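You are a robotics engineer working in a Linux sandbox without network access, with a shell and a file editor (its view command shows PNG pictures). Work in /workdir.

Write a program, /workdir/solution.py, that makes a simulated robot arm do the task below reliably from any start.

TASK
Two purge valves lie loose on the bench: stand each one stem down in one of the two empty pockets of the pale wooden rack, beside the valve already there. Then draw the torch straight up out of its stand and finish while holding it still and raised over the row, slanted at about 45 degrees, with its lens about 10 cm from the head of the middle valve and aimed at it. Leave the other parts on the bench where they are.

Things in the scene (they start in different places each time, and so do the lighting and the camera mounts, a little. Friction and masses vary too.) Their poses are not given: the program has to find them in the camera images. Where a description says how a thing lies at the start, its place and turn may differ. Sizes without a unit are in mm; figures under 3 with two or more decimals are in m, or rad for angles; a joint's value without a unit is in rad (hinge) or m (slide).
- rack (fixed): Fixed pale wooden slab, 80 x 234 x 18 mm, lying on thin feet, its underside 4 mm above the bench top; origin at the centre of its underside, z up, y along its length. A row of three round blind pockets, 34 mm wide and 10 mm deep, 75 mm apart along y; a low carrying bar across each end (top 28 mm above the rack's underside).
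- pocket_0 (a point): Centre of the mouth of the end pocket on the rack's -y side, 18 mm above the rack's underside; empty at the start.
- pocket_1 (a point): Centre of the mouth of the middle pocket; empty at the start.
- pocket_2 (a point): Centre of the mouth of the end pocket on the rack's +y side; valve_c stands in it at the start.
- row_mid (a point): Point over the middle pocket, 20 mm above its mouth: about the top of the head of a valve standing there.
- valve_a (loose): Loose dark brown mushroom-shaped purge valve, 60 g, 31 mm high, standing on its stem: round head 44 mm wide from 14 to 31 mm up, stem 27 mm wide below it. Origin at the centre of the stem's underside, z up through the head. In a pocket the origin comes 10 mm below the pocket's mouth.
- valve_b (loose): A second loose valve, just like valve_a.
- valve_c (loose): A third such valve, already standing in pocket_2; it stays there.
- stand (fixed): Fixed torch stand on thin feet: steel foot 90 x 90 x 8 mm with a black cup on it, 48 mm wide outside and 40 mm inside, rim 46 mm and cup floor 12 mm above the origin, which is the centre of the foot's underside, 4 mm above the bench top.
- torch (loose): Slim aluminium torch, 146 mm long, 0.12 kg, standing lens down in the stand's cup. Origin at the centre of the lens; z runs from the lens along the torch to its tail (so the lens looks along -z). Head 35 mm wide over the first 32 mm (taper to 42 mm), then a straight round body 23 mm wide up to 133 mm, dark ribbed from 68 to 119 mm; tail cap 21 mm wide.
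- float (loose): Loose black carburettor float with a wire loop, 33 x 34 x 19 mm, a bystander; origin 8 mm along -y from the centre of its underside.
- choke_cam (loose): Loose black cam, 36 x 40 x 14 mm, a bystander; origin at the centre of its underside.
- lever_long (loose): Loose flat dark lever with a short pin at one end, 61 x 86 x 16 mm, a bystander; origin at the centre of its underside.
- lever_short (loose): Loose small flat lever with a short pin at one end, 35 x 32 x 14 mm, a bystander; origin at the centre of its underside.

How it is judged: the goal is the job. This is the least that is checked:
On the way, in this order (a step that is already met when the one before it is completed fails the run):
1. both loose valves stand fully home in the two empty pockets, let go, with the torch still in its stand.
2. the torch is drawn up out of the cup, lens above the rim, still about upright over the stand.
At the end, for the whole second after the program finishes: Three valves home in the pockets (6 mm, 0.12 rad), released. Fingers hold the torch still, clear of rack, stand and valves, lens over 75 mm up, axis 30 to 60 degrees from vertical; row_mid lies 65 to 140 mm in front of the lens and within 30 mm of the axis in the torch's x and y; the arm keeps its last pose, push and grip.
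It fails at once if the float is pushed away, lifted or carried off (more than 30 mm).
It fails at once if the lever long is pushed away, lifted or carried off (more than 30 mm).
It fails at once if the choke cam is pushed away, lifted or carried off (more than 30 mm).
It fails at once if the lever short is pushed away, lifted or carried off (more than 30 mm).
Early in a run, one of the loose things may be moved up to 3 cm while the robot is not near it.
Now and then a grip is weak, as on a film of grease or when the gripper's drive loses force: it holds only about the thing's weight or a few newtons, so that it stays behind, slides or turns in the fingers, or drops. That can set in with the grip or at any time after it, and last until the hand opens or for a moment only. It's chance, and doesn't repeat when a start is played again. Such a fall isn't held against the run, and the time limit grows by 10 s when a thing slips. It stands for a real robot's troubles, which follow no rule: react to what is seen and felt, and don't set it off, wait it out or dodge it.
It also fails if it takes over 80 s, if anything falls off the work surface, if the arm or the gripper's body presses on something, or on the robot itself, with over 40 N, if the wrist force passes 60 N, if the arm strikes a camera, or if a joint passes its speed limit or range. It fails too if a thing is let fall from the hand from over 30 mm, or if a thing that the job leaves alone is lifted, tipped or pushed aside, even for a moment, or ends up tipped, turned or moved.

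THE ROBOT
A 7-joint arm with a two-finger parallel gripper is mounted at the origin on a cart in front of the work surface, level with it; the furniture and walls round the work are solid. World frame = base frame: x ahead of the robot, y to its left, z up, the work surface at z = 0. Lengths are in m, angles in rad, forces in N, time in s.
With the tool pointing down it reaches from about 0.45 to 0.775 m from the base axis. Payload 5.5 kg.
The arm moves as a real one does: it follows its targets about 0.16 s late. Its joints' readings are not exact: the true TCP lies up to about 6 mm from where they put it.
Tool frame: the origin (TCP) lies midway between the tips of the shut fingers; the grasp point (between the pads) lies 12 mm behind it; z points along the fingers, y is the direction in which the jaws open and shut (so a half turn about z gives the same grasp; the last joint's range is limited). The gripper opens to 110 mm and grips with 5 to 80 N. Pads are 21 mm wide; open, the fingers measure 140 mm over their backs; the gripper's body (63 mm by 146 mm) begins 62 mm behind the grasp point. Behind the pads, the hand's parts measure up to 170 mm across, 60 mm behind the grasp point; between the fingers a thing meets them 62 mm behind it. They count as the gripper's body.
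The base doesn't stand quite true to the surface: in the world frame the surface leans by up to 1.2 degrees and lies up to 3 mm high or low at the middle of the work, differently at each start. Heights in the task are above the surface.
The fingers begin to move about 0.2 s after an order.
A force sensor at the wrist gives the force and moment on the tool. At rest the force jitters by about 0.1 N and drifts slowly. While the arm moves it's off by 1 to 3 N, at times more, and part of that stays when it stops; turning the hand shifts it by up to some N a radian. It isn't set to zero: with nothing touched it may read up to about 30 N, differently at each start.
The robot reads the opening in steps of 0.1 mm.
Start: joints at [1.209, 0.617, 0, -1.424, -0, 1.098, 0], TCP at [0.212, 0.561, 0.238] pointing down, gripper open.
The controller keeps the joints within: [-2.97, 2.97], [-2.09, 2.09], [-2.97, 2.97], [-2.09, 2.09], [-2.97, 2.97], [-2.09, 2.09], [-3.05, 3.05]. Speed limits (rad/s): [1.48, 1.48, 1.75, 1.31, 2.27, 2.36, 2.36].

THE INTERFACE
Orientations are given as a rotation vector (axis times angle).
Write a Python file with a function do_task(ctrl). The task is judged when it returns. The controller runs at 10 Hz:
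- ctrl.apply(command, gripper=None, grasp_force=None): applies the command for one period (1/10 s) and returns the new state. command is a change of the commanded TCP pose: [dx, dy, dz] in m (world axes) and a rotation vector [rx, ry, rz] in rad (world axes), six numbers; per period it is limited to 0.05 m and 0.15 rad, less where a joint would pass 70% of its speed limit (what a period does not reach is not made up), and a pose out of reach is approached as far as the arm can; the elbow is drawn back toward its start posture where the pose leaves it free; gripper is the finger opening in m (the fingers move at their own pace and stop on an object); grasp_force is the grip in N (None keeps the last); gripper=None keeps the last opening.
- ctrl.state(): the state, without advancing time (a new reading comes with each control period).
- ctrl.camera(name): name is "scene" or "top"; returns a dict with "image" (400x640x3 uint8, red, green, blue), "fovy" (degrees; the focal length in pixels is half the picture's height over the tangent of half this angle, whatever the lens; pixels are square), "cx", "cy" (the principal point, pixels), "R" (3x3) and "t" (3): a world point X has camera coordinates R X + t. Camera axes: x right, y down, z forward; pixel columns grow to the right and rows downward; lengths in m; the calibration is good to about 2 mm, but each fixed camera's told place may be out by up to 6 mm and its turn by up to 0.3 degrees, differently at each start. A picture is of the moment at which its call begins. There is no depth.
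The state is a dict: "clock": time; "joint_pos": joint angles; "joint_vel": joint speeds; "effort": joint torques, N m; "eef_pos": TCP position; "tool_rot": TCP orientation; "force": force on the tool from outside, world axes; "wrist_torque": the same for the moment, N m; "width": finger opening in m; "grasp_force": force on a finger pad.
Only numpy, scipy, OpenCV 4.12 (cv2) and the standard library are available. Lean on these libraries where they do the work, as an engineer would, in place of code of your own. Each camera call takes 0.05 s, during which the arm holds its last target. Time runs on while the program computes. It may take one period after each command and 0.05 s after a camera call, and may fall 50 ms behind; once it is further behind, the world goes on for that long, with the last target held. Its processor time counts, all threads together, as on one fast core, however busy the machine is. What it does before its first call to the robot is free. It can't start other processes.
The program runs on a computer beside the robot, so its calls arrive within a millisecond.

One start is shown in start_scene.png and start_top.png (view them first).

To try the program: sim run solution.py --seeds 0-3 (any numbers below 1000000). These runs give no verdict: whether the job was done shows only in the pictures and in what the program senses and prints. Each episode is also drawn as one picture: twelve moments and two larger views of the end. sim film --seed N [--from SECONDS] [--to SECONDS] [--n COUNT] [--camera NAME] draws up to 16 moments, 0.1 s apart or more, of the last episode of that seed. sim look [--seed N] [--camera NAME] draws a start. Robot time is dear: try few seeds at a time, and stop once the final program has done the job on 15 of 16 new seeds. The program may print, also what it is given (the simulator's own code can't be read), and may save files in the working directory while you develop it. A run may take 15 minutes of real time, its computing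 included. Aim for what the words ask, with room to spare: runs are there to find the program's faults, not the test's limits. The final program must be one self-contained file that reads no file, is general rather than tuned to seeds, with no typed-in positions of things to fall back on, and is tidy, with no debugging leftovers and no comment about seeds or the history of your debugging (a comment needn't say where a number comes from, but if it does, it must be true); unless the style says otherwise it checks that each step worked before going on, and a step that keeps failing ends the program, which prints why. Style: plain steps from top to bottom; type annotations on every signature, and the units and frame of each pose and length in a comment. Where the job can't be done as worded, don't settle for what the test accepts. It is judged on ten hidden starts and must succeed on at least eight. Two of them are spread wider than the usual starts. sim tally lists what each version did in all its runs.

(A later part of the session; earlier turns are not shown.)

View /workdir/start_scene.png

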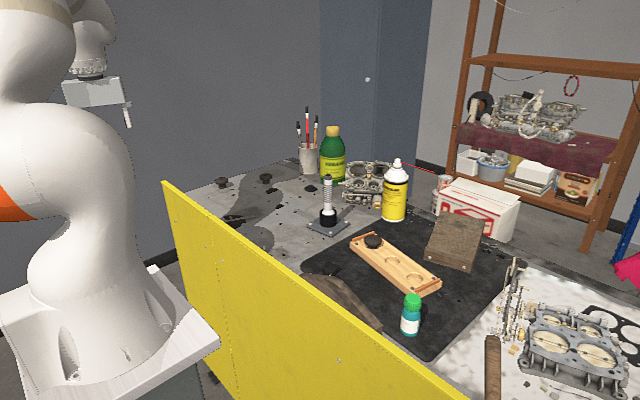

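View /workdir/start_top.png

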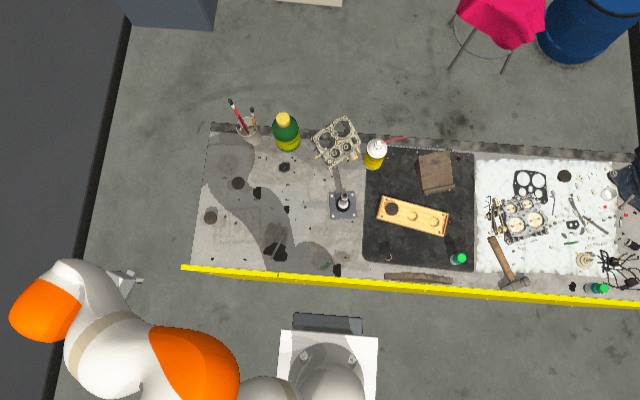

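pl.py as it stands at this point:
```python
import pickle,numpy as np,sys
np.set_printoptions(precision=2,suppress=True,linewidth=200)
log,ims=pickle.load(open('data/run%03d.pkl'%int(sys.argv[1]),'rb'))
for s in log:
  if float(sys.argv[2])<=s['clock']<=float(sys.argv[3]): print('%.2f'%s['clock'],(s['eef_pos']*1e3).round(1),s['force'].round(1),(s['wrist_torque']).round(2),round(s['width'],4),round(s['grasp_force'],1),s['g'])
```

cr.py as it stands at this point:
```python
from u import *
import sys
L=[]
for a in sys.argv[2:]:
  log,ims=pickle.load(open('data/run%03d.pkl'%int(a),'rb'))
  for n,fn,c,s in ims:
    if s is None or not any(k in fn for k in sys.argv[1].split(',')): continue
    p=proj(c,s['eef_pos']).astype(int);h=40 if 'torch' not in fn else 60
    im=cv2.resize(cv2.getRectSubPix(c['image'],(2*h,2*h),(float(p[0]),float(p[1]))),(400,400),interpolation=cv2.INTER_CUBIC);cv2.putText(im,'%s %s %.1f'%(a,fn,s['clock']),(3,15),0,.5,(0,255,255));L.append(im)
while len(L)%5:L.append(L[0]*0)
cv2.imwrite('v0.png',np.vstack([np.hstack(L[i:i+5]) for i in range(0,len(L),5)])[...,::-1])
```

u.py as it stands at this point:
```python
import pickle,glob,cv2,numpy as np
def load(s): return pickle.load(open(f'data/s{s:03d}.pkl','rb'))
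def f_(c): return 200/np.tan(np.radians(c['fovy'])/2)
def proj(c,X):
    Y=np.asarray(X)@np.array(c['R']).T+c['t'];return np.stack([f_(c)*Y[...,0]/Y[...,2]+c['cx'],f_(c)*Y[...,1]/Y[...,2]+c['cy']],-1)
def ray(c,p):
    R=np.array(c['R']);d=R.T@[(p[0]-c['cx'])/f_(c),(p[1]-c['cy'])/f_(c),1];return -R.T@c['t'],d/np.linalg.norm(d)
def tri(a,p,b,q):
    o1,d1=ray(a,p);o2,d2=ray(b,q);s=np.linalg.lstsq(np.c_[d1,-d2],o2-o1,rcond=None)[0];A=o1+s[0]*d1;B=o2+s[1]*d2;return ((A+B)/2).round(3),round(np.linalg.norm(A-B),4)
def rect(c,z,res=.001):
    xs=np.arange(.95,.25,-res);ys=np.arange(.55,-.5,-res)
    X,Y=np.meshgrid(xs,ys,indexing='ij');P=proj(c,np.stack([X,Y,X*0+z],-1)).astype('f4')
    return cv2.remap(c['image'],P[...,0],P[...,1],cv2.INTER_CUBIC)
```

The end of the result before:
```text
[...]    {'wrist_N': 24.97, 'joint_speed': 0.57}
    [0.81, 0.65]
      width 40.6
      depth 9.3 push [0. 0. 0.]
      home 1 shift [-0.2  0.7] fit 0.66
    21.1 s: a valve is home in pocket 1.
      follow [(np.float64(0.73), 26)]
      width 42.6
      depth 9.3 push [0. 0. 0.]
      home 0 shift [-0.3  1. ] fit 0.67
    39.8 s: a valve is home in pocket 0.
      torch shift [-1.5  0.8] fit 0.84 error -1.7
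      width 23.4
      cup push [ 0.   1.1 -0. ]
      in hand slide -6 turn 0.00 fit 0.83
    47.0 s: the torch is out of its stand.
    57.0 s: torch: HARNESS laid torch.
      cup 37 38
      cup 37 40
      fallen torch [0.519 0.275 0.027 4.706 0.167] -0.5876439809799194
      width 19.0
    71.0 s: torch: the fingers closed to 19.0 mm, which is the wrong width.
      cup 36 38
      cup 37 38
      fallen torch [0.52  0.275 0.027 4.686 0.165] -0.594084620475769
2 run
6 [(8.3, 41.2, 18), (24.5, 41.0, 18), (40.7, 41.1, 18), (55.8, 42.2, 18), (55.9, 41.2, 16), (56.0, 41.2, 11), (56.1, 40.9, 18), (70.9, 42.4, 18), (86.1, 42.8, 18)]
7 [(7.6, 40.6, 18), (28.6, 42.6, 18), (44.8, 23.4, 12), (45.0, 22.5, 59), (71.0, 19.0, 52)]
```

```bash
cd /workdir; cat > pl.py <<'E'
import pickle,numpy as np,sys
np.set_printoptions(precision=2,suppress=True,linewidth=220)
log,ims=pickle.load(open('data/run%03d.pkl'%int(sys.argv[1]),'rb'))
for s in log[::int(sys.argv[4]) if len(sys.argv)>4 else 1]:
  if float(sys.argv[2])<=s['clock']<=float(sys.argv[3]): print('%.2f'%s['clock'],(s['eef_pos']*1e3).round(1),s['force'].round(1),round(s['width'],4),round(s['grasp_force'],1),s['joint_pos'].round(2),np.abs(s['joint_vel']).max().round(3),(s['cmd']*1e3).round(1))
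E
python3 pl.py 6 26 29.8; python3 pl.py 1 8.5 21 5; sim film --seed 6 --from 26 --to 30 --n 4; sim film --seed 8 --from 44 --to 56 --n 16
```

```text
26.02 [610.8 136.3 119.9] [-1.   7.5  1.6] 0.041 18.0 [ 0.19  0.82  0.04 -1.4  -0.04  0.92 -0.49] 1.095 [ -5.9 -32.3   0.    0.    0.   80.2]
26.12 [606. 105. 120.] [-1.4  6.7  0.6] 0.041 18.0 [ 0.14  0.8   0.06 -1.44 -0.05  0.9  -0.6 ] 1.159 [ -7.6 -31.4   0.    0.    0.   80.2]
26.23 [599.3  73.6 120. ] [-0.5  7.3  0.1] 0.041 18.0 [ 0.08  0.78  0.07 -1.48 -0.06  0.88 -0.72] 1.156 [ -8.6 -28.7   0.    0.    0.   75.7]
26.32 [591.3  44.  120. ] [-3.2  7.8 -1.6] 0.041 18.0 [ 0.02  0.76  0.09 -1.52 -0.08  0.86 -0.83] 1.091 [ -8.7 -24.5   0.    0.    0.   66.7]
26.43 [582.8  17.9 120. ] [-3.1  7.4 -1. ] 0.041 18.0 [-0.04  0.75  0.1  -1.55 -0.09  0.85 -0.93] 0.96 [ -7.7 -19.    0.    0.    0.   53.2]
26.52 [574.7  -3.5 120. ] [-3.1  6.5 -0.3] 0.041 18.0 [-0.08  0.73  0.11 -1.58 -0.1   0.83 -1.02] 0.764 [ -5.4 -12.3   0.    0.    0.   35.2]
26.62 [568.3 -18.7 120. ] [-3.5  7.   0.5] 0.041 18.0 [-0.11  0.72  0.12 -1.6  -0.1   0.82 -1.09] 0.503 [-2.  -4.4  0.   0.   0.  12.7]
26.73 [564.7 -26.9 119.5] [-3.3  6.9  1.3] 0.041 18.0 [-0.13  0.72  0.12 -1.62 -0.11  0.82 -1.12] 0.242 [ 0.   0.  -6.3  0.   0.   0. ]
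26.82 [563.4 -29.9 115.1] [-3.3  7.7  3.1] 0.041 18.0 [-0.13  0.72  0.11 -1.62 -0.1   0.81 -1.14] 0.163 [  0.    0.  -15.7   0.    0.    0. ]
26.93 [563.1 -30.6 103.7] [-3.4  7.6  1.7] 0.041 18.0 [-0.13  0.74  0.11 -1.62 -0.1   0.78 -1.14] 0.277 [  0.    0.  -20.4   0.    0.    0. ]
27.02 [563.1 -30.9  86.6] [-3.1  8.4  1.2] 0.041 18.0 [-0.13  0.77  0.1  -1.63 -0.1   0.75 -1.15] 0.335 [  0.    0.  -20.4   0.    0.    0. ]
27.12 [562.9 -30.9  67.5] [-2.   9.  -0.3] 0.041 18.0 [-0.12  0.8   0.09 -1.63 -0.1   0.72 -1.15] 0.329 [  0.    0.  -15.7   0.    0.    0. ]
27.23 [562.7 -30.9  50.8] [-3.5  7.5 -1.8] 0.041 18.0 [-0.12  0.83  0.09 -1.62 -0.1   0.69 -1.15] 0.247 [ 0.   0.  -6.3  0.   0.   0. ]
27.32 [562.6 -30.9  40.7] [-3.7  8.  -0.4] 0.041 18.0 [-0.11  0.85  0.08 -1.62 -0.1   0.67 -1.15] 0.123 [0. 0. 0. 0. 0. 0.]
27.43 [562.8 -30.9  37.2] [-9.6  9.  32.7] 0.041 18.0 [-0.11  0.86  0.08 -1.62 -0.1   0.67 -1.15] 0.031 [0. 0. 0. 0. 0. 0.]
27.52 [563.2 -31.   36.5] [-8.9  8.8 32.5] 0.041 18.0 [-0.11  0.86  0.08 -1.62 -0.09  0.66 -1.15] 0.031 [0. 0. 0. 0. 0. 0.]
27.62 [563.2 -30.9  36.3] [-9.   8.8 36.3] 0.041 18.0 [-0.11  0.86  0.07 -1.62 -0.09  0.66 -1.15] 0.032 [0. 0. 0. 0. 0. 0.]
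27.73 [563.2 -31.   36.3] [-9.3  8.8 38.1] 0.041 18.0 [-0.11  0.86  0.07 -1.62 -0.09  0.66 -1.16] 0.031 [0. 0. 0. 0. 0. 0.]
27.82 [563.2 -30.9  36.2] [-9.1  8.5 36.8] 0.041 18.0 [-0.1   0.86  0.07 -1.62 -0.08  0.66 -1.16] 0.03 [0. 0. 0. 0. 0. 0.]
27.93 [563.2 -31.   36.2] [-9.2  8.5 36.7] 0.041 18.0 [-0.1   0.86  0.07 -1.62 -0.08  0.66 -1.16] 0.029 [0. 0. 0. 0. 0. 0.]
28.02 [563.2 -31.   36.2] [-8.8  8.6 36.7] 0.041 18.0 [-0.1   0.86  0.06 -1.62 -0.08  0.66 -1.16] 0.027 [0. 0. 0. 0. 0. 0.]
28.12 [563.3 -31.   36.2] [-9.   8.4 36.6] 0.041 18.0 [-0.1   0.86  0.06 -1.62 -0.08  0.66 -1.17] 0.027 [0. 0. 0. 0. 0. 0.]
28.23 [563.2 -31.   36.2] [-8.9  8.4 36.4] 0.041 18.0 [-0.1   0.86  0.06 -1.62 -0.07  0.66 -1.17] 0.025 [0. 0. 0. 0. 0. 0.]
28.32 [563.2 -31.   36.2] [-8.9  8.5 36.5] 0.041 18.0 [-0.1   0.86  0.06 -1.62 -0.07  0.66 -1.17] 0.025 [0. 0. 0. 0. 0. 0.]
28.43 [563.3 -31.   36.2] [-8.8  8.6 36.3] 0.041 18.0 [-0.09  0.86  0.06 -1.62 -0.07  0.66 -1.17] 0.026 [0. 0. 0. 0. 0. 0.]
28.52 [563.3 -31.   36.2] [-8.9  8.4 36.5] 0.041 18.0 [-0.09  0.86  0.05 -1.62 -0.07  0.66 -1.17] 0.023 [0. 0. 0. 0. 0. 0.]
28.62 [563.3 -31.   36.2] [-9.   8.2 36.4] 0.041 18.0 [-0.09  0.86  0.05 -1.62 -0.06  0.66 -1.17] 0.023 [0. 0. 0. 0. 0. 0.]
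28.73 [563.2 -31.   36.2] [-9.   8.2 36.5] 0.041 18.0 [-0.09  0.86  0.05 -1.62 -0.06  0.66 -1.18] 0.023 [0. 0. 0. 0. 0. 0.]
28.82 [563.3 -31.   36.2] [-8.9  8.1 36.3] 0.041 18.0 [-0.09  0.86  0.05 -1.62 -0.06  0.66 -1.18] 0.021 [0. 0. 0. 0. 0. 0.]
28.93 [563.3 -31.   36.2] [-8.9  8.1 36.4] 0.041 18.0 [-0.09  0.86  0.05 -1.62 -0.06  0.66 -1.18] 0.021 [0. 0. 0. 0. 0. 0.]
29.02 [563.3 -31.   36.2] [-8.9  8.4 36.3] 0.041 18.0 [-0.09  0.86  0.05 -1.62 -0.06  0.66 -1.18] 0.018 [0. 0. 0. 0. 0. 0.]
29.12 [563.3 -31.   36.2] [-8.9  8.1 36.3] 0.041 18.0 [-0.09  0.86  0.04 -1.62 -0.05  0.66 -1.18] 0.019 [0. 0. 0. 0. 0. 0.]
29.23 [563.3 -31.   36.2] [-8.7  8.  36.5] 0.041 18.0 [-0.08  0.86  0.04 -1.62 -0.05  0.66 -1.18] 0.019 [0. 0. 0. 0. 0. 0.]
29.32 [563.3 -31.   36.2] [-8.9  8.3 36.2] 0.041 18.0 [-0.08  0.86  0.04 -1.62 -0.05  0.66 -1.19] 0.018 [0. 0. 0. 0. 0. 0.]
29.43 [563.3 -31.   36.2] [-8.8  8.1 36.1] 0.041 18.0 [-0.08  0.86  0.04 -1.62 -0.05  0.66 -1.19] 0.017 [0. 0. 0. 0. 0. 0.]
29.52 [563.3 -31.   36.2] [-8.9  8.  36.1] 0.041 18.0 [-0.08  0.86  0.04 -1.62 -0.05  0.66 -1.19] 0.016 [0. 0. 0. 0. 0. 0.]
29.62 [563.3 -31.   36.2] [-8.8  8.  36.1] 0.041 18.0 [-0.08  0.86  0.04 -1.62 -0.05  0.66 -1.19] 0.016 [0. 0. 0. 0. 0. 0.]
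29.73 [563.2 -31.   36.2] [-8.8  8.  36.3] 0.041 18.0 [-0.08  0.86  0.04 -1.62 -0.04  0.66 -1.19] 0.017 [0. 0. 0. 0. 0. 0.]
8.62 [466.3 390.3  19.7] [ 0.9 -5.7 -5.4] 0.0424 18.0 [ 0.7   0.96 -0.   -1.46  0.    0.73 -0.45] 0.132 [ 0.  0. 15.  0.  0.  0.]
9.12 [466.8 390.7 105. ] [ 0.3 -5.7 -1. ] 0.0424 18.0 [ 0.7   0.81 -0.   -1.47  0.    0.86 -0.45] 0.226 [0.  0.  5.8 0.  0.  0. ]
9.62 [468.  390.5 119.9] [ 0.2 -6.5 -2.8] 0.0424 18.0 [ 0.71  0.79 -0.02 -1.46  0.01  0.89 -0.4 ] 0.33 [  1.4   0.1   0.    0.    0.  -53.9]
10.12 [477.4 390.8 119.9] [-1.2 -6.9 -2.7] 0.0424 18.0 [ 0.74  0.81 -0.09 -1.43  0.08  0.91 -0.1 ] 0.831 [   2.8    0.1    0.     0.     0.  -107.1]
10.62 [492.9 391.  119.9] [-3.7 -6.9 -4.4] 0.0424 18.0 [ 0.8   0.84 -0.2  -1.39  0.19  0.94  0.4 ] 1.122 [   3.5   -0.     0.     0.     0.  -132.3]
11.12 [510.7 390.8 119.9] [-7.4 -3.8 -3.6] 0.0424 18.0 [ 0.84  0.88 -0.31 -1.33  0.28  0.97  0.99] 1.183 [   3.5   -0.1    0.     0.     0.  -129.5]
11.62 [527.1 390.3 120. ] [-8.4 -1.1 -3.4] 0.0424 18.0 [ 0.85  0.91 -0.38 -1.28  0.35  1.01  1.55] 0.993 [  2.7  -0.1   0.    0.    0.  -98.7]
12.12 [538.2 389.7 120. ] [-6.9  1.7 -3.9] 0.0424 18.0 [ 0.85  0.93 -0.39 -1.25  0.36  1.03  1.95] 0.541 [  1.1  -0.1   0.    0.    0.  -39.9]
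12.62 [541.1 389.4 118.2] [-7.2  1.9 -2.8] 0.0424 18.0 [ 0.82  0.94 -0.35 -1.22  0.31  1.04  2.09] 0.236 [  0.    0.   -2.8 -32.7   2.3   0. ]
13.12 [541.2 389.5  98.2] [-6.7  3.7 -3.2] 0.0424 18.0 [ 0.87  1.08 -0.36 -1.03  0.14  1.24  2.25] 0.624 [  0.    0.   -6.  -70.1   4.9   0. ]
13.62 [541.8 389.6  69.1] [-6.6  4.1 -5.8] 0.0424 18.0 [ 0.9   1.36 -0.39 -0.63 -0.02  1.62  2.36] 0.906 [  0.    0.   -4.6 -53.7   3.7   0. ]
14.12 [543.1 390.1  53.3] [-6.5  4.6 -6.7] 0.0424 18.0 [ 0.85  1.62 -0.43 -0.17 -0.09  1.95  2.37] 0.917 [  0.    0.   -1.8 -21.    1.5   0. ]
14.62 [538.8 385.5  49.5] [-6.7  4.5 -7. ] 0.0424 18.0 [ 0.82  1.72 -0.45 -0.   -0.11  2.06  2.36] 0.032 [ 0.   0.  -0.5 -6.2  0.4  0. ]
15.12 [535.5 381.9  47.7] [-7.   3.9 -7. ] 0.0424 18.0 [ 0.83  1.73 -0.46 -0.   -0.12  2.07  2.36] 0.022 [ 0.   0.  -0.5 -5.5  0.4 -0. ]
15.62 [532.7 378.8  46.1] [-7.   4.1 -7.5] 0.0424 18.0 [ 0.83  1.73 -0.47 -0.   -0.12  2.08  2.36] 0.022 [ 0.   0.  -0.4 -4.7  0.3  0. ]
16.12 [530.3 376.1  44.7] [-7.2  4.  -7.5] 0.0424 18.0 [ 0.83  1.74 -0.47 -0.   -0.13  2.09  2.36] 0.017 [ 0.   0.  -0.3 -3.9  0.3  0. ]
16.62 [528.9 374.3  43.3] [-6.9  4.3 -7.3] 0.0424 18.0 [ 0.84  1.74 -0.48 -0.01 -0.14  2.09  2.35] 0.024 [ 0.   0.  -0.3 -2.9  0.2  0. ]
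17.12 [527.5 372.7  42.5] [-7.   4.3 -7.4] 0.0424 18.0 [ 0.84  1.74 -0.48 -0.02 -0.14  2.09  2.35] 0.017 [ 0.   0.  -0.2 -2.1  0.1 -0. ]
17.62 [526.4 371.5  41.9] [-7.1  4.4 -7.5] 0.0424 18.0 [ 0.85  1.74 -0.49 -0.03 -0.14  2.09  2.35] 0.005 [0. 0. 0. 0. 0. 0.]
18.12 [520.8 365.2  39.6] [-6.9  4.1 -7.8] 0.0424 18.0 [ 0.86  1.74 -0.55 -0.07 -0.11  2.09  2.35] 0.007 [0. 0. 0. 0. 0. 0.]
18.62 [520.7 365.2  39.6] [-7.   3.9 -7.9] 0.0424 18.0 [ 0.86  1.74 -0.58 -0.07 -0.07  2.09  2.35] 0.016 [0. 0. 0. 0. 0. 0.]
19.12 [520.7 365.3  39.6] [-7.3  3.9 -7.9] 0.0424 18.0 [ 0.87  1.74 -0.6  -0.07 -0.05  2.09  2.35] 0.036 [0. 0. 0. 0. 0. 0.]
19.62 [520.7 365.3  39.6] [-7.   3.9 -7.8] 0.0424 18.0 [ 0.87  1.74 -0.62 -0.07 -0.03  2.09  2.35] 0.025 [0. 0. 0. 0. 0. 0.]
20.12 [520.7 365.3  39.6] [-7.1  4.  -7.7] 0.0424 18.0 [ 0.87  1.74 -0.63 -0.07 -0.02  2.09  2.35] 0.017 [0. 0. 0. 0. 0. 0.]
20.62 [520.5 365.1  40.1] [-7.   3.5 -8.2] 0.054 0.0 [ 0.87  1.74 -0.63 -0.07 -0.02  2.09  2.35] 0.142 [0.  0.  4.1 0.  0.  0. ]
picture: /workdir/pics/part_0_6.png
picture: /workdir/pics/part_1_8.png
```

```bash
cd /workdir; head -32 o.txt | cut -c1-170; python3 pl.py 6 13 15.5 | cut -c1-70;  python3 cr.py stem,measure 6
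```

View /workdir/v0.png

View /workdir/pics/part_1_8.png

```text
seed 6: stopped at 90.00 s: out of time (90.0 s, 1.34 s of it while the program computed)
  peaks (forces smoothed over 0.04 s; joint_speed as a share of its limit): {'wrist_N': 38.44, 'joint_speed': 0.51}
  printed:
    ID 1799218613048835400
    [0.84, 0.83]
      hover 0.93 0.93 was 0.91 [-0.1  0.1]
      hand shift [-0.1 -7.4] fit 0.52
      head [531.5 274.2  31. ] level 32.9 vs 31.0 error [0.  0.  1.9] push [-1.1 -1.1 10.2]
      width 41.2
      stem shift [0.9 4.9] fit 0.87 tip 0.00
      rack level 38.4 expected 39.9 slid -16.1 push [-0.9  1.1  6.8]
      correction [-3.5 -0.4  0. ] yaw 139
      depth 9.3 push [0. 0. 0.]
      home 1 shift [-0.1  0.7] fit 0.73
    18.2 s: a valve is home in pocket 1.
      follow [(np.float64(0.82), 1)]
      hover 0.93 0.93 was 0.93 [-0.  -0.1]
      hand shift [ 0.5 -1.9] fit 0.52
      head [618.4 222.3  31. ] level 31.4 vs 32.9 error [ 0.3  0.4 -1.5] push [-1.8 -0.4 15. ]
      width 41.0
    29.7 s: pocket 0: the arm does not reach its target.
      home 0 shift [-6.4  1.5] fit 0.78
      poses [ 0.576 -0.028  0.024] [0.85 0.64 0.3  0.28 0.38 0.45 0.43 0.4  0.42 0.43 0.42 0.39 0.43 0.45
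     0.55 0.57 0.53 0.48 0.45 0.41 0.36 0.32 0.29 0.27 0.28 0.27]
      poses [ 0.54  -0.034  0.024] [0.23 0.23 0.15 0.15 0.1  0.14 0.18 0.14 0.17 0.14 0.16 0.18 0.2  0.17
     0.2  0.23 0.21 0.23 0.22 0.17 0.17 0.13 0.12 0.13 0.12 0.11]
      poses [0.54  0.275 0.024] [0.05 0.05 0.05 0.04 0.03 0.04 0.02 0.03 0.03 0.07 0.07 0.07 0.07 0.05
     0.05 0.05 0.04 0.04 0.05 0.06 0.04 0.05 0.04 0.04 0.05 0.04]
      poses [0.618 0.222 0.024] [0.05 0.05 0.07 0.08 0.05 0.03 0.06 0.05 0.05 0.05 0.04 0.06 0.06 0.06
     0.05 0.04 0.05 0.05 0.05 0.03 0.04 0.03 0.03 0.04 0.04 0.05]
      again [(array([ 0.565, -0.034,  0.022]), array([0., 0., 1.]), np.float64(0.85)), (array([0.567, 0.264, 0.013]), array([-0.66,  0.66,  0.34]), np.float64(0.01)), (ar
      hand shift [ 0.3 -1.9] fit 0.58
13.07 [565.7  44.5  45.2] [-1.6  7.3  0.6] 0.0413 18.0 [ 0.09  0.85 -0
13.18 [565.6  44.5  44.5] [-1.7  7.3  0.4] 0.0413 18.0 [ 0.09  0.85 -0
13.28 [565.6  44.5  43.8] [-1.9  7.   0.2] 0.0413 18.0 [ 0.09  0.85 -0
13.38 [565.7  44.5  43.1] [-1.8  7.1  0.2] 0.0413 18.0 [ 0.09  0.85 -0
13.47 [565.7  44.5  42.4] [-2.3  7.1  0.4] 0.0413 18.0 [ 0.09  0.85 -0
13.57 [565.6  44.5  41.7] [-1.8  7.3  0.3] 0.0413 18.0 [ 0.09  0.85 -0
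13.68 [565.6  44.5  41. ] [-1.8  7.   0.6] 0.0413 18.0 [ 0.09  0.85 -0
13.78 [565.7  44.5  40.3] [-2.   7.2  1. ] 0.0413 18.0 [ 0.09  0.85 -0
13.88 [565.7  44.5  39.6] [-1.9  6.8  0.7] 0.0413 18.0 [ 0.09  0.86 -0
13.97 [565.6  44.5  38.9] [-2.1  7.1  0.3] 0.0413 18.0 [ 0.09  0.86 -0
14.07 [565.7  44.5  38.2] [-2.8  8.3  7.4] 0.0413 18.0 [ 0.09  0.86 -0
14.18 [565.7  44.5  38.2] [-2.8  7.7  6.1] 0.0413 18.0 [ 0.09  0.86 -0
14.28 [565.7  44.5  39.5] [-1.9  7.1  1.1] 0.0413 18.0 [ 0.09  0.86 -0
14.38 [565.7  44.5  39.5] [-1.9  7.   0.7] 0.0413 18.0 [ 0.09  0.86 -0
14.47 [565.7  44.5  38.8] [-1.8  7.4  0.4] 0.0413 18.0 [ 0.09  0.86 -0
14.62 [565.6  44.5  38.6] [-2.1  7.4  0. ] 0.0413 18.0 [ 0.09  0.86 -0
14.72 [566.1  44.5  39.6] [-2.8  7.4  1. ] 0.0413 18.0 [ 0.09  0.86 -0
14.82 [569.8  44.5  40.1] [-3.6  7.2  0.6] 0.0413 18.0 [ 0.08  0.86 -0
14.93 [577.1  44.4  40.3] [-2.   7.3  0.5] 0.0413 18.0 [ 0.08  0.87 -0
15.03 [583.5  44.3  40.4] [-1.4  7.   1.1] 0.0413 18.0 [ 0.08  0.88 -0
15.12 [586.1  44.3  40.4] [-1.3  7.7  0.6] 0.0413 18.0 [ 0.08  0.89 -0
15.22 [586.9  44.3  40.4] [-1.6  7.5  0.6] 0.0413 18.0 [ 0.08  0.89 -0
15.32 [587.1  44.3  40.4] [-2.   7.3  0.6] 0.0413 18.0 [ 0.08  0.89 -0
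15.43 [587.1  44.3  40.3] [-1.8  7.4  0.8] 0.0413 18.0 [ 0.08  0.89 -0
```

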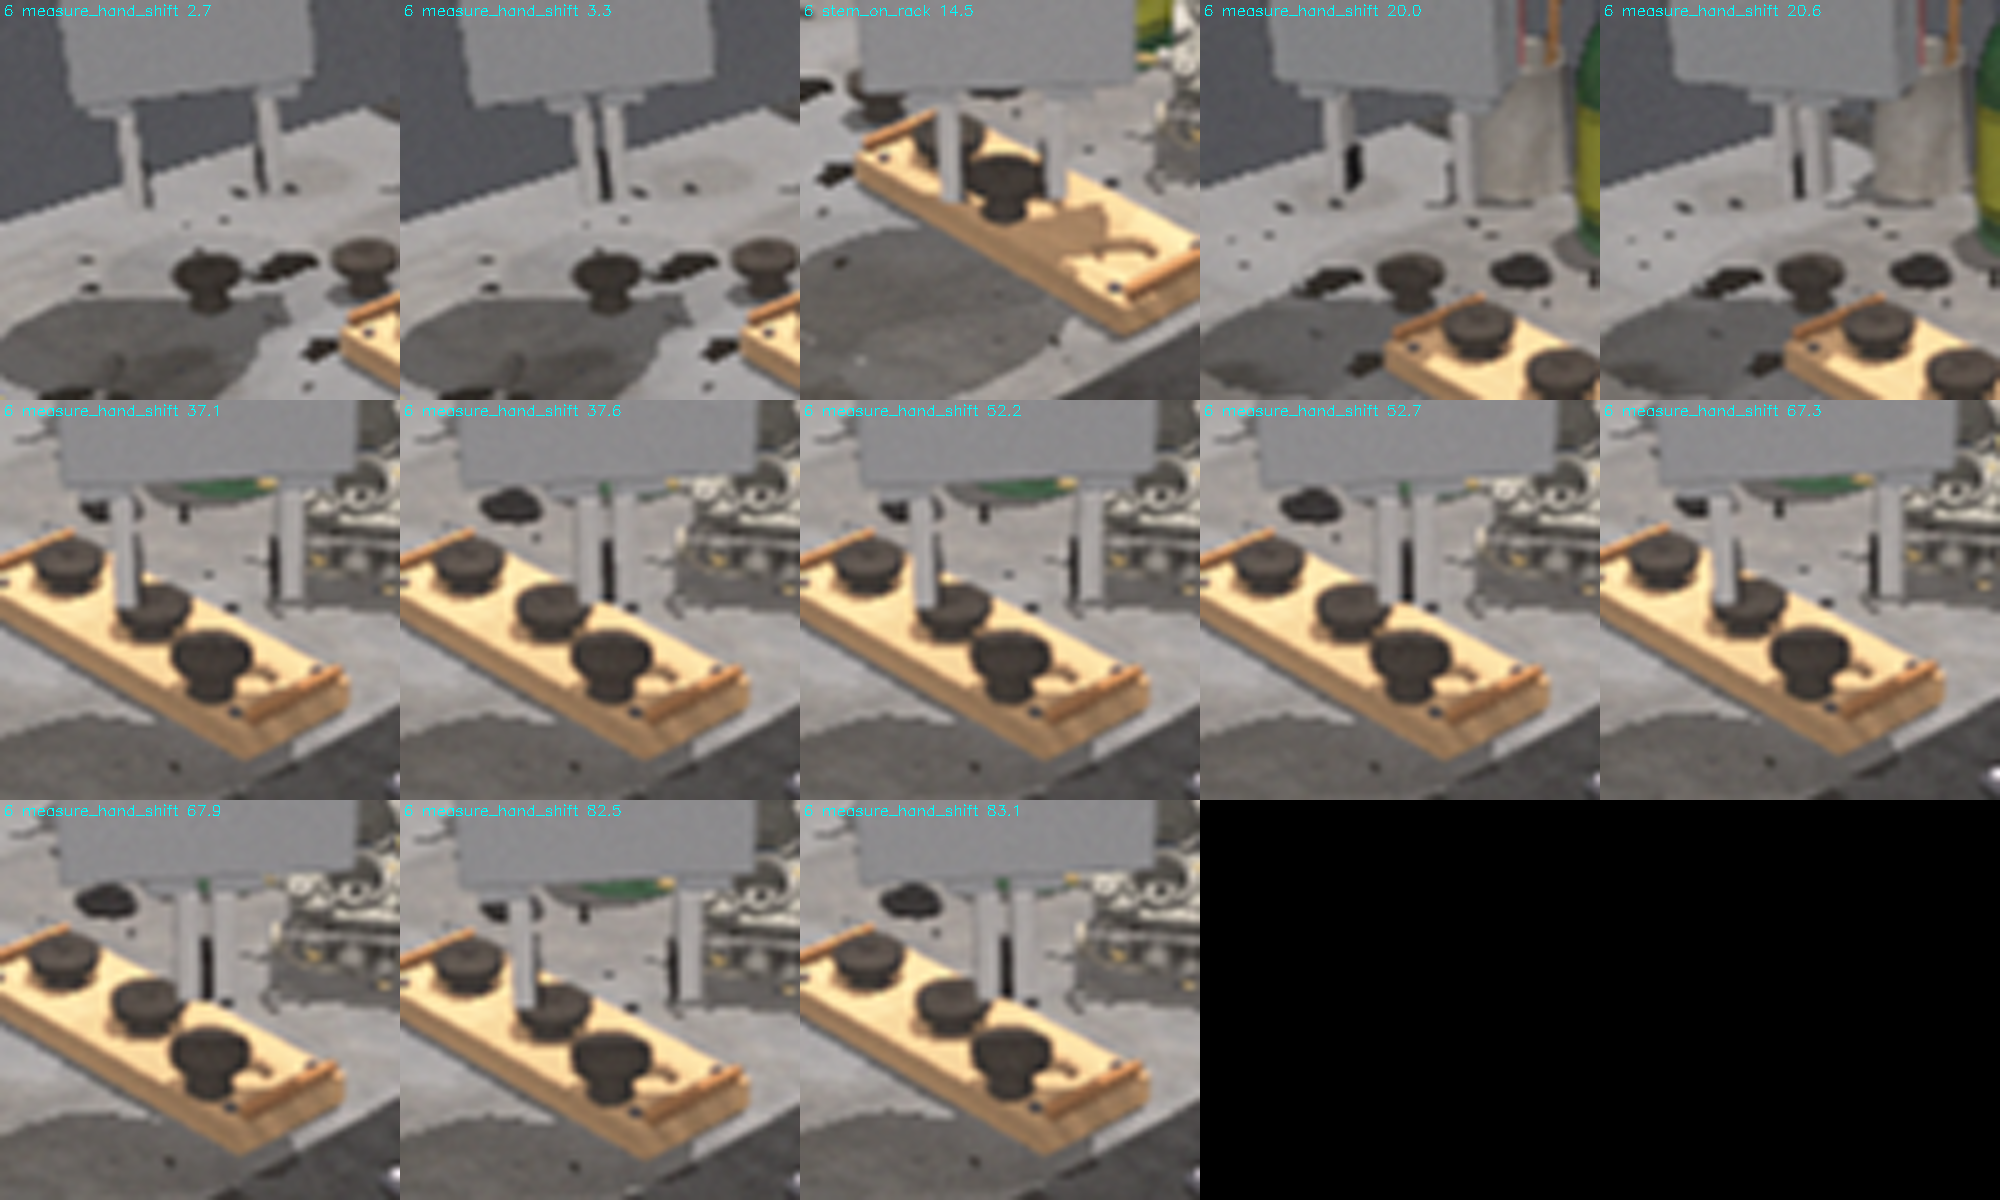

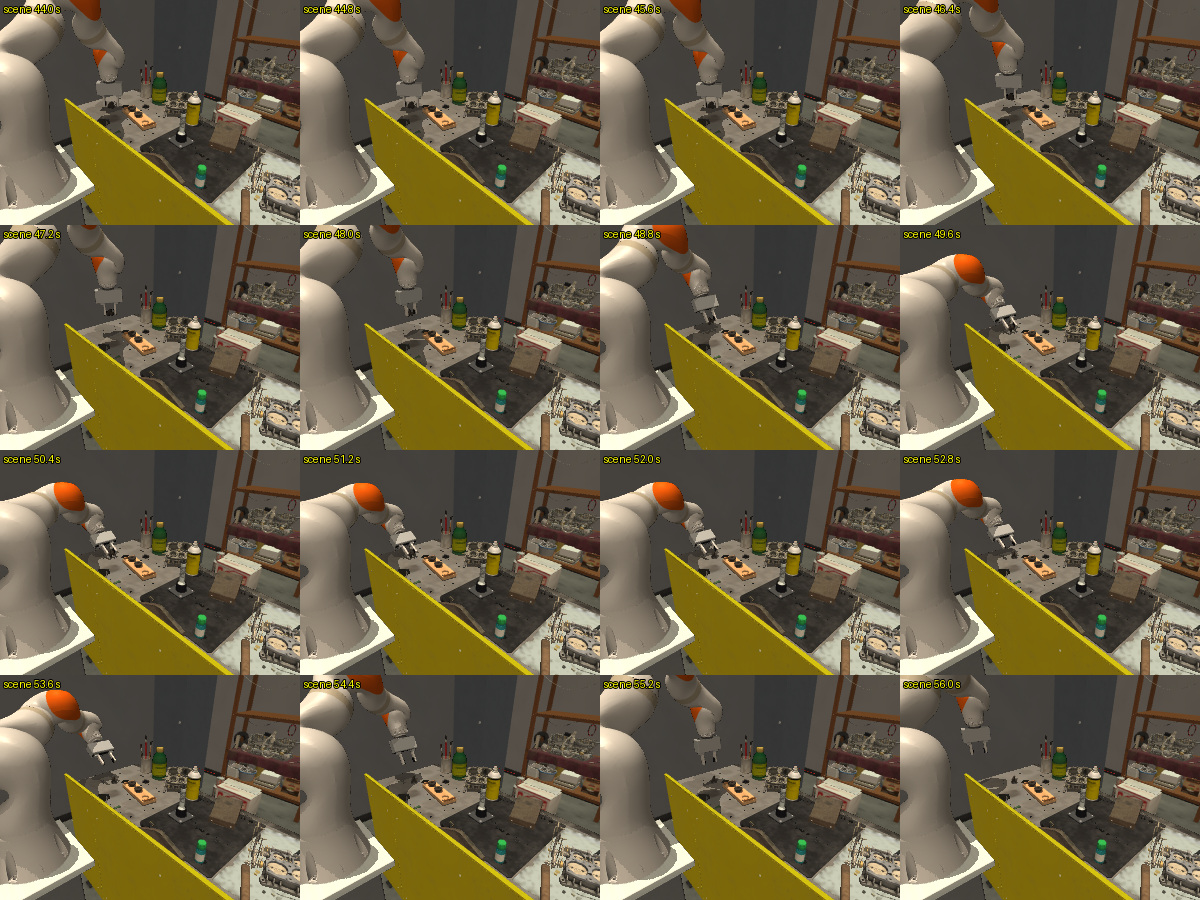

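```bash
cd /workdir; cat > fv.py <<'E'
from u import *
import sys
L=[]
for a in sys.argv[1:]:
  k,x,y=a.split(',');log,ims=pickle.load(open('data/run%03d.pkl'%int(k),'rb'))
  for n,fn,c,s in ims:
    if 'afar' not in fn: continue
    p=proj(c,[float(x),float(y),.02]).astype(int);h=32
    im=cv2.resize(cv2.getRectSubPix(c['image'],(2*h,2*h),(float(p[0]),float(p[1]))),(480,480),interpolation=cv2.INTER_CUBIC);cv2.putText(im,'%s %.1f'%(k,s['clock']),(3,15),0,.5,(0,255,255));L.append(im)
while len(L)%4:L.append(L[0]*0)
cv2.imwrite('v0.png',np.vstack([np.hstack(L[i:i+4]) for i in range(0,len(L),4)])[...,::-1])
E
python3 fv.py 8,.5,.32 7,.52,.28; python3 pl.py 8 44 52.5 2 | cut -c1-62; python3 pl.py 7 68 71.5 2 | cut -c1-62
```

View /workdir/v0.png

```text
44.02 [514.2 315.9  19.7] [-1.7  2.3  5.3] 0.062 0.0 [ 0.56  0
44.22 [514.2 315.9  18.6] [-1.5  2.3  5.3] 0.062 0.0 [ 0.56  0
44.42 [514.2 315.9  17.2] [-1.9  2.7  5.2] 0.062 0.0 [ 0.56  0
44.62 [514.2 315.9  15.8] [-1.6  2.4  5.5] 0.062 0.0 [ 0.56  0
44.82 [514.2 315.9  14.4] [-1.8  2.3  5.4] 0.062 0.0 [ 0.56  0
45.02 [514.2 315.9  13. ] [-2.1  1.9  5.8] 0.062 0.0 [ 0.56  0
45.22 [514.2 315.9  11.6] [-2.   2.2  5.4] 0.062 0.0 [ 0.56  0
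45.42 [514.2 315.9  10.4] [-2.   2.4  5. ] 0.062 0.0 [ 0.55  0
45.62 [514.2 315.9  10. ] [-2.   2.1  5.3] 0.0535 0.0 [ 0.55  
45.82 [514.2 315.9  10. ] [-2.2  2.3  5. ] 0.0399 17.8 [ 0.55 
46.02 [514.1 315.9  10.5] [-2.   2.   3.8] 0.0399 17.8 [ 0.55 
46.22 [514.1 315.8  26.2] [-1.2  2.3  2.2] 0.0399 17.8 [ 0.55 
46.42 [514.4 316.   65.5] [-1.1  1.8  4.5] 0.0399 17.8 [ 0.55 
46.62 [514.5 316.1 104.3] [-1.9  2.7  7.1] 0.0399 17.8 [ 0.55 
46.82 [514.3 316.  118.5] [-2.   2.3  5.3] 0.0399 17.8 [ 0.55 
47.02 [515.2 316.5 119.8] [-1.8  1.8  4.7] 0.0399 17.8 [ 0.54 
47.22 [518.  318.2 119.9] [-0.1 -0.5  6. ] 0.0399 17.8 [ 0.51 
47.42 [521.5 320.2 119.9] [0.7 0.4 4.9] 0.0399 17.8 [ 0.48  0.
47.62 [524.3 321.9 119.9] [ 2.1 -0.1  4.4] 0.0399 17.8 [ 0.46 
47.82 [525.3 322.3 119.4] [ 2.2 -1.1  4.8] 0.0399 17.8 [ 0.46 
48.02 [525.4 322.4 115.7] [ 2.3 -1.4  5.3] 0.0399 17.8 [ 0.49 
48.22 [525.4 322.4 108. ] [ 1.9 -0.5  6.4] 0.0399 17.8 [ 0.56 
48.42 [525.4 322.4  97.5] [2.2 0.4 7.1] 0.0399 17.8 [ 0.63  0.
48.62 [525.5 322.3  85.2] [2.4 0.5 7.4] 0.0399 17.8 [ 0.71  1.
48.82 [525.7 322.3  72.2] [2.3 1.3 8.3] 0.0399 17.8 [ 0.77  1.
49.02 [525.9 322.3  59.5] [2.3 2.2 7.8] 0.0399 17.8 [ 0.82  1.
49.22 [526.  322.3  48.2] [2.7 3.  7.8] 0.0399 17.8 [ 0.86  1.
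49.42 [525.8 322.4  39.2] [2.9 4.7 8.6] 0.0399 17.8 [ 0.88  1.
49.62 [525.6 322.5  33.6] [2.6 4.3 7.9] 0.0399 17.8 [ 0.88  1.
49.82 [525.4 322.5  31.9] [2.2 4.5 8.8] 0.0399 17.8 [ 0.89  1.
50.02 [525.4 322.5  31.8] [2.3 4.5 8.9] 0.0399 17.8 [ 0.89  1.
50.22 [525.4 322.5  30.8] [2.  3.9 9.2] 0.0399 17.8 [ 0.89  1.
50.42 [525.4 322.5  29.4] [2.2 4.3 9.1] 0.0399 17.8 [ 0.89  1.
50.62 [525.4 322.5  28. ] [2.2 4.2 8.9] 0.0399 17.8 [ 0.89  1.
50.82 [525.4 322.5  26.6] [2.3 4.4 9.1] 0.0399 17.8 [ 0.89  1.
51.02 [525.4 322.4  25.4] [ 2.2  3.  14.8] 0.0399 17.9 [ 0.89 
51.22 [525.4 322.5  26.6] [2.2 4.2 9. ] 0.0399 17.8 [ 0.89  1.
51.42 [525.4 322.5  26.5] [2.2 4.3 8.9] 0.0399 17.8 [ 0.89  1.
51.62 [525.4 322.5  26.4] [2.1 4.3 9.3] 0.0615 0.0 [ 0.89  1.5
51.82 [525.4 322.6  26.7] [2.1 3.8 8.4] 0.062 0.0 [ 0.9   1.55
52.02 [525.4 326.8  37. ] [2.1 4.2 8.3] 0.062 0.0 [ 0.9   1.54
52.22 [525.5 335.3  57.3] [2.3 4.1 9.5] 0.062 0.0 [ 0.9   1.52
52.42 [525.4 339.   66.3] [2.2 4.8 9.4] 0.062 0.0 [ 0.91  1.51
68.15 [514.4 274.   40.2] [ 1.1 -5.2  0.2] 0.05 0.0 [ 0.43  0.
68.35 [514.4 274.   38.8] [ 0.9 -5.1  0.5] 0.05 0.0 [ 0.43  0.
68.55 [514.4 274.   37.4] [ 1.1 -5.   0.7] 0.05 0.0 [ 0.44  0.
68.75 [514.4 274.   36. ] [ 0.9 -5.2  0.5] 0.05 0.0 [ 0.44  0.
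68.95 [514.4 274.   34.6] [ 0.9 -5.1  0.6] 0.05 0.0 [ 0.44  0.
69.15 [514.4 274.   33.2] [ 1.2 -5.4  0.1] 0.05 0.0 [ 0.45  0.
69.35 [514.4 274.   31.8] [ 1.3 -5.4  0.7] 0.05 0.0 [ 0.45  0.
69.55 [514.4 274.   30.4] [ 1.3 -5.2  0.3] 0.05 0.0 [ 0.45  0.
69.75 [514.4 274.   29. ] [ 1.3 -5.1  0.2] 0.05 0.0 [ 0.45  0.
69.95 [514.4 274.   27.6] [ 1.  -4.9 -0.1] 0.05 0.0 [ 0.46  0.
70.15 [514.4 274.   26.2] [ 1.  -5.   0.4] 0.05 0.0 [ 0.46  0.
70.35 [514.4 274.   24.8] [ 1.3 -5.1  0.6] 0.05 0.0 [ 0.46  0.
70.55 [514.4 274.   23.7] [ 1.2 -5.1  0.3] 0.05 0.0 [ 0.46  0.
70.75 [514.4 274.   23.4] [ 1.  -5.   0.5] 0.0382 0.0 [ 0.47  
70.95 [514.3 274.   23.4] [ 1.2 -5.1 -1.1] 0.019 51.6 [ 0.47  
71.15 [514.3 274.   23.4] [ 1.3 -5.  -1.1] 0.019 51.6 [ 0.47  
71.35 [514.4 274.   23.4] [ 1.3 -5.   0.5] 0.0447 0.0 [ 0.47
```

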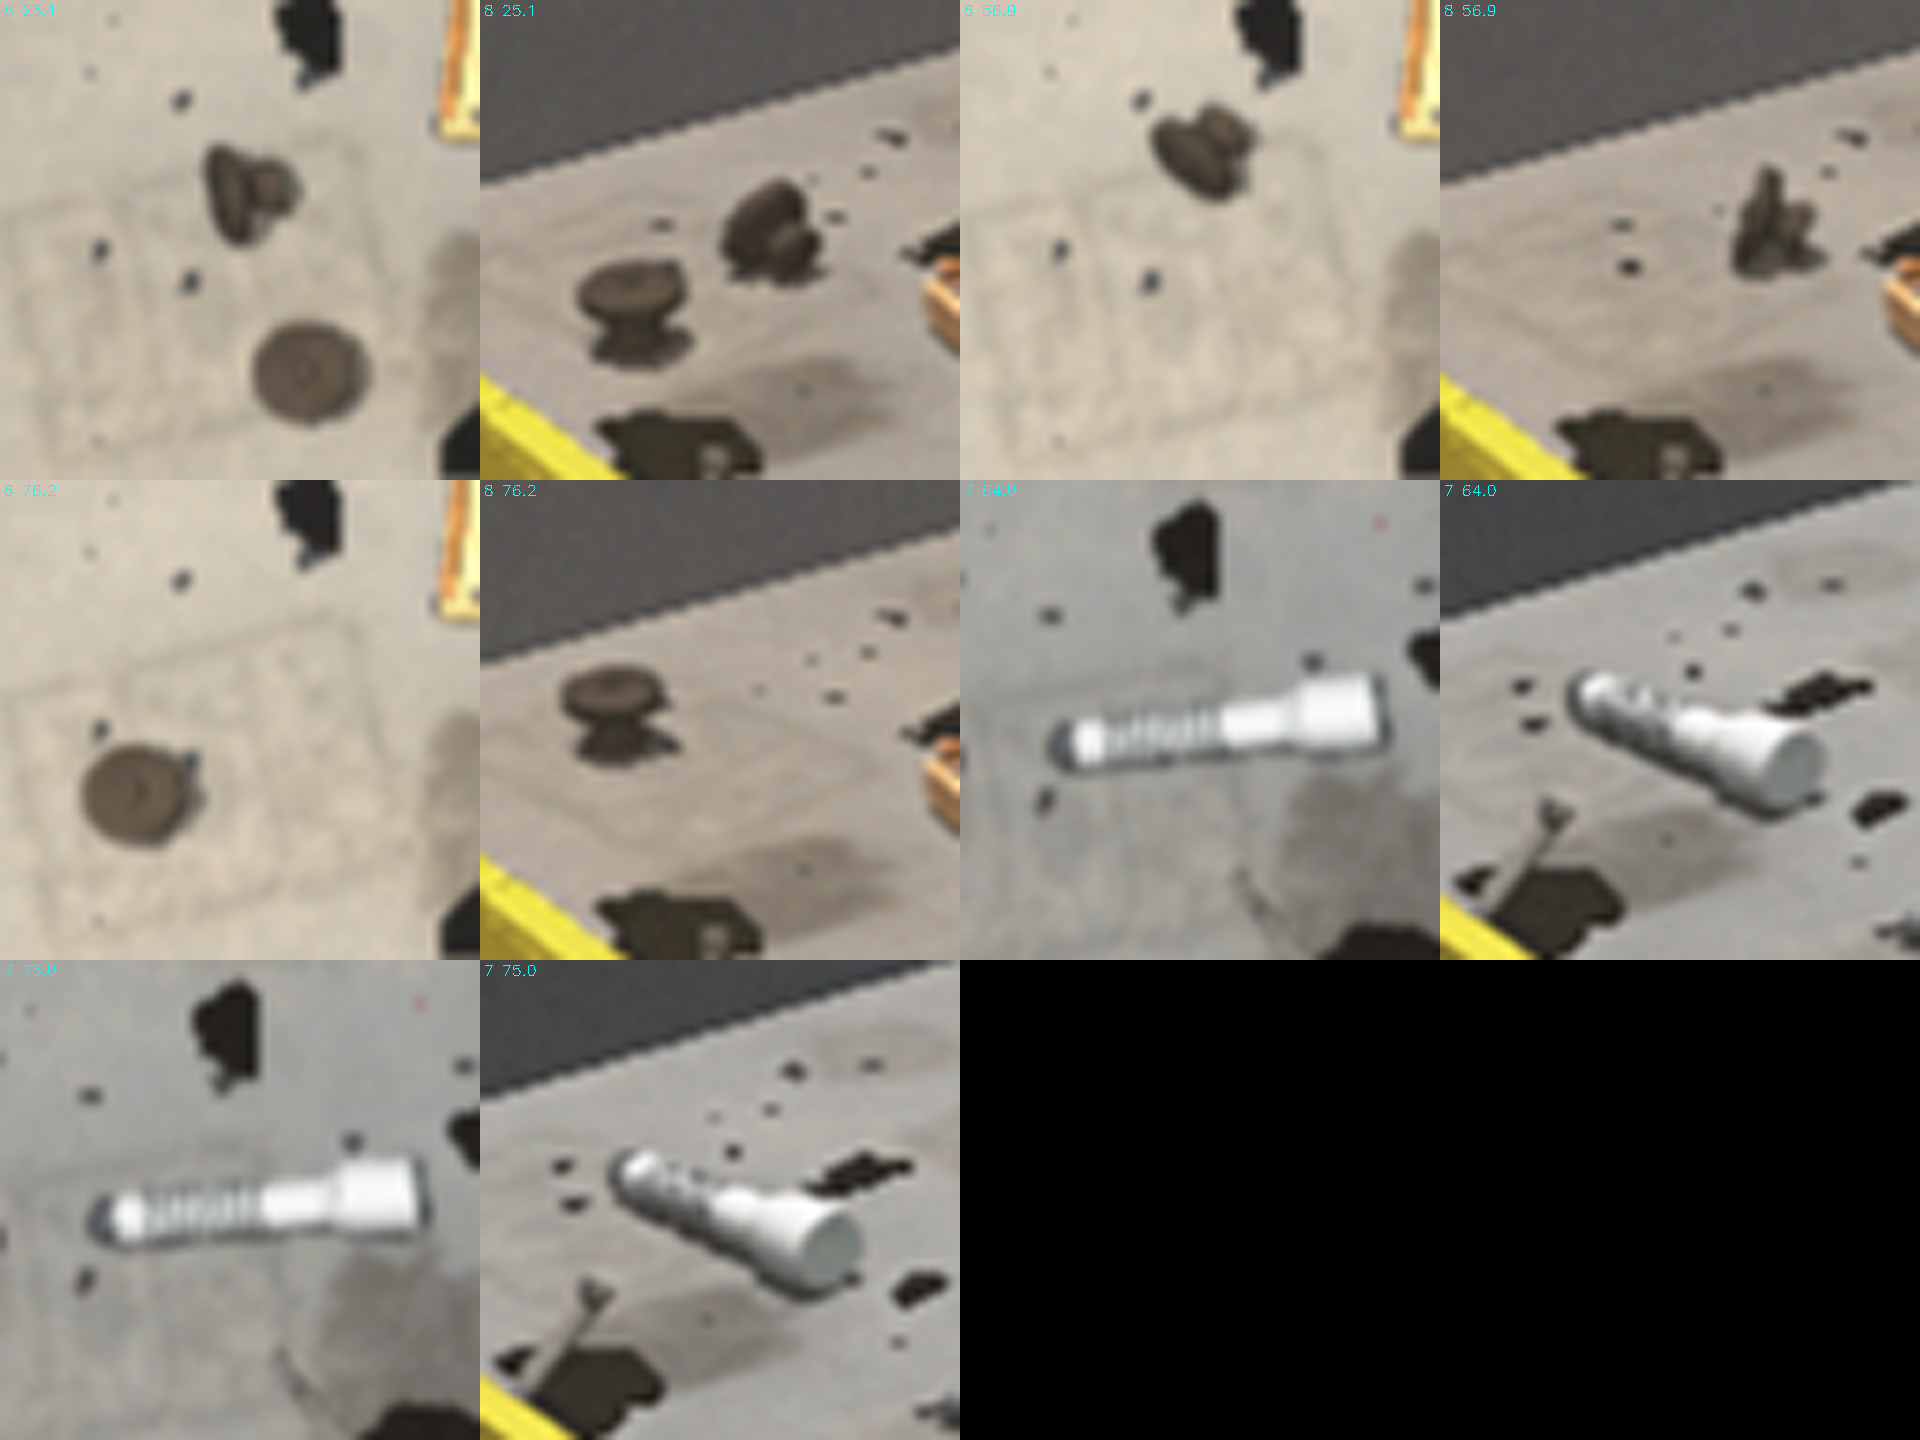

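```bash
cd /workdir; cat > tf.py <<'E'
from src import *
import src,pickle,io,contextlib
np.set_printoptions(precision=2,suppress=True,linewidth=220)
class C:
    def __init__(s,d,st=None): s.d=d;s.st=st
    def camera(s,n): return s.d[n]
    def state(s): return s.st
def get(k):
    log,ims=pickle.load(open('data/%s.pkl'%k,'rb'))
    b=survey(Arm(C({i[0]:i[2] for i in ims[:2]},log[0])));A=[i for i in ims if 'afar' in i[1]]
    return b,[(View(C({'top':A[j][2]}),'top'),View(C({'scene':A[j+1][2]}),'scene')) for j in range(0,len(A),2)]
def ov(v,px,z=12,h=16):
    o=px.mean(0).astype(int)-h;im=cv2.resize(v.image[o[1]:o[1]+2*h,o[0]:o[0]+2*h],(384,384),interpolation=cv2.INTER_CUBIC);z=192/h
    for p in px: cv2.circle(im,tuple(((p-o+.5)*z).astype(int)),2,(255,0,0),-1)
    return im
if __name__=='__main__':
  b,V=get('lay8');L=[]
  for (t,s),spot,tr in zip(V,([.525,.305,.024],[.549,.311,.024]),(105,135)):
    for el in (.2,.35,.5):
        T=[];S=[]
        for a in range(0,360,15):
            ax=np.cos(el)*flat(np.radians(a))+np.sin(el)*UP;v=fit_valve(t,s,b.pockets,np.array(spot),ax,3.,b.scene_shift());T.append(v.fit/np.sqrt(v.side_fit));S.append(v.side_fit)
            if el==.35 and a in(tr,225):
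                L+=[ov(t,outline(t,valve_parts(v.origin,ax))[0]),ov(s,outline(s,valve_parts(v.origin,ax))[0]+v.shift)]
        print(el,np.array(T));print('   ',np.array(S))
  cv2.imwrite('v0.png',np.vstack([np.hstack(L[:4]),np.hstack(L[4:])])[...,::-1].clip(0,255).astype('u1'))
E
cp data/run008.pkl data/lay8.pkl; cp data/run007.pkl data/lay7.pkl; python3 tf.py
```

View /workdir/v0.png

```text
[0.85, 0.77]
0.2 [0.47 0.41 0.37 0.34 0.29 0.33 0.45 0.5  0.47 0.37 0.41 0.38 0.4  0.53 0.75 0.83 0.72 0.48 0.51 0.52 0.5  0.6  0.64 0.51]
    [0.85 0.86 0.78 0.78 0.79 0.87 0.92 0.89 0.77 0.62 0.58 0.69 0.67 0.72 0.79 0.86 0.87 0.86 0.84 0.81 0.86 0.89 0.71 0.77]
0.35 [0.45 0.42 0.35 0.34 0.33 0.35 0.49 0.53 0.57 0.44 0.46 0.48 0.42 0.55 0.82 0.88 0.72 0.48 0.52 0.55 0.54 0.76 0.83 0.6 ]
    [0.76 0.78 0.73 0.73 0.77 0.84 0.92 0.92 0.81 0.6  0.64 0.71 0.71 0.78 0.84 0.86 0.87 0.86 0.87 0.85 0.89 0.89 0.76 0.6 ]
0.5 [0.52 0.41 0.38 0.35 0.37 0.42 0.49 0.57 0.68 0.59 0.48 0.51 0.48 0.61 0.86 0.88 0.7  0.51 0.52 0.53 0.59 0.83 0.92 0.73]
    [0.64 0.67 0.69 0.68 0.71 0.78 0.89 0.92 0.81 0.62 0.7  0.78 0.79 0.85 0.91 0.86 0.87 0.87 0.89 0.89 0.9  0.88 0.72 0.53]
0.2 [0.48 0.52 0.42 0.44 0.45 0.41 0.3  0.3  0.55 0.83 0.63 0.48 0.44 0.44 0.49 0.57 0.8  0.9  0.82 0.6  0.56 0.58 0.48 0.51]
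    [0.76 0.75 0.68 0.58 0.54 0.54 0.62 0.69 0.7  0.75 0.74 0.72 0.64 0.57 0.6  0.6  0.6  0.57 0.56 0.54 0.48 0.58 0.61 0.63]
0.35 [0.65 0.56 0.44 0.46 0.46 0.42 0.35 0.36 0.66 0.93 0.79 0.61 0.48 0.49 0.56 0.68 0.87 0.92 0.84 0.6  0.56 0.6  0.54 0.61]
    [0.77 0.74 0.66 0.53 0.52 0.51 0.6  0.61 0.63 0.84 0.76 0.74 0.69 0.61 0.57 0.6  0.6  0.6  0.56 0.5  0.54 0.6  0.63 0.69]
0.5 [0.76 0.67 0.56 0.51 0.44 0.41 0.44 0.44 0.68 0.92 0.85 0.75 0.63 0.54 0.59 0.76 0.91 0.91 0.82 0.6  0.57 0.58 0.57 0.72]
    [0.72 0.7  0.6  0.49 0.54 0.47 0.57 0.6  0.58 0.78 0.75 0.69 0.69 0.66 0.63 0.6  0.6  0.6  0.6  0.57 0.62 0.72 0.71 0.66]
```

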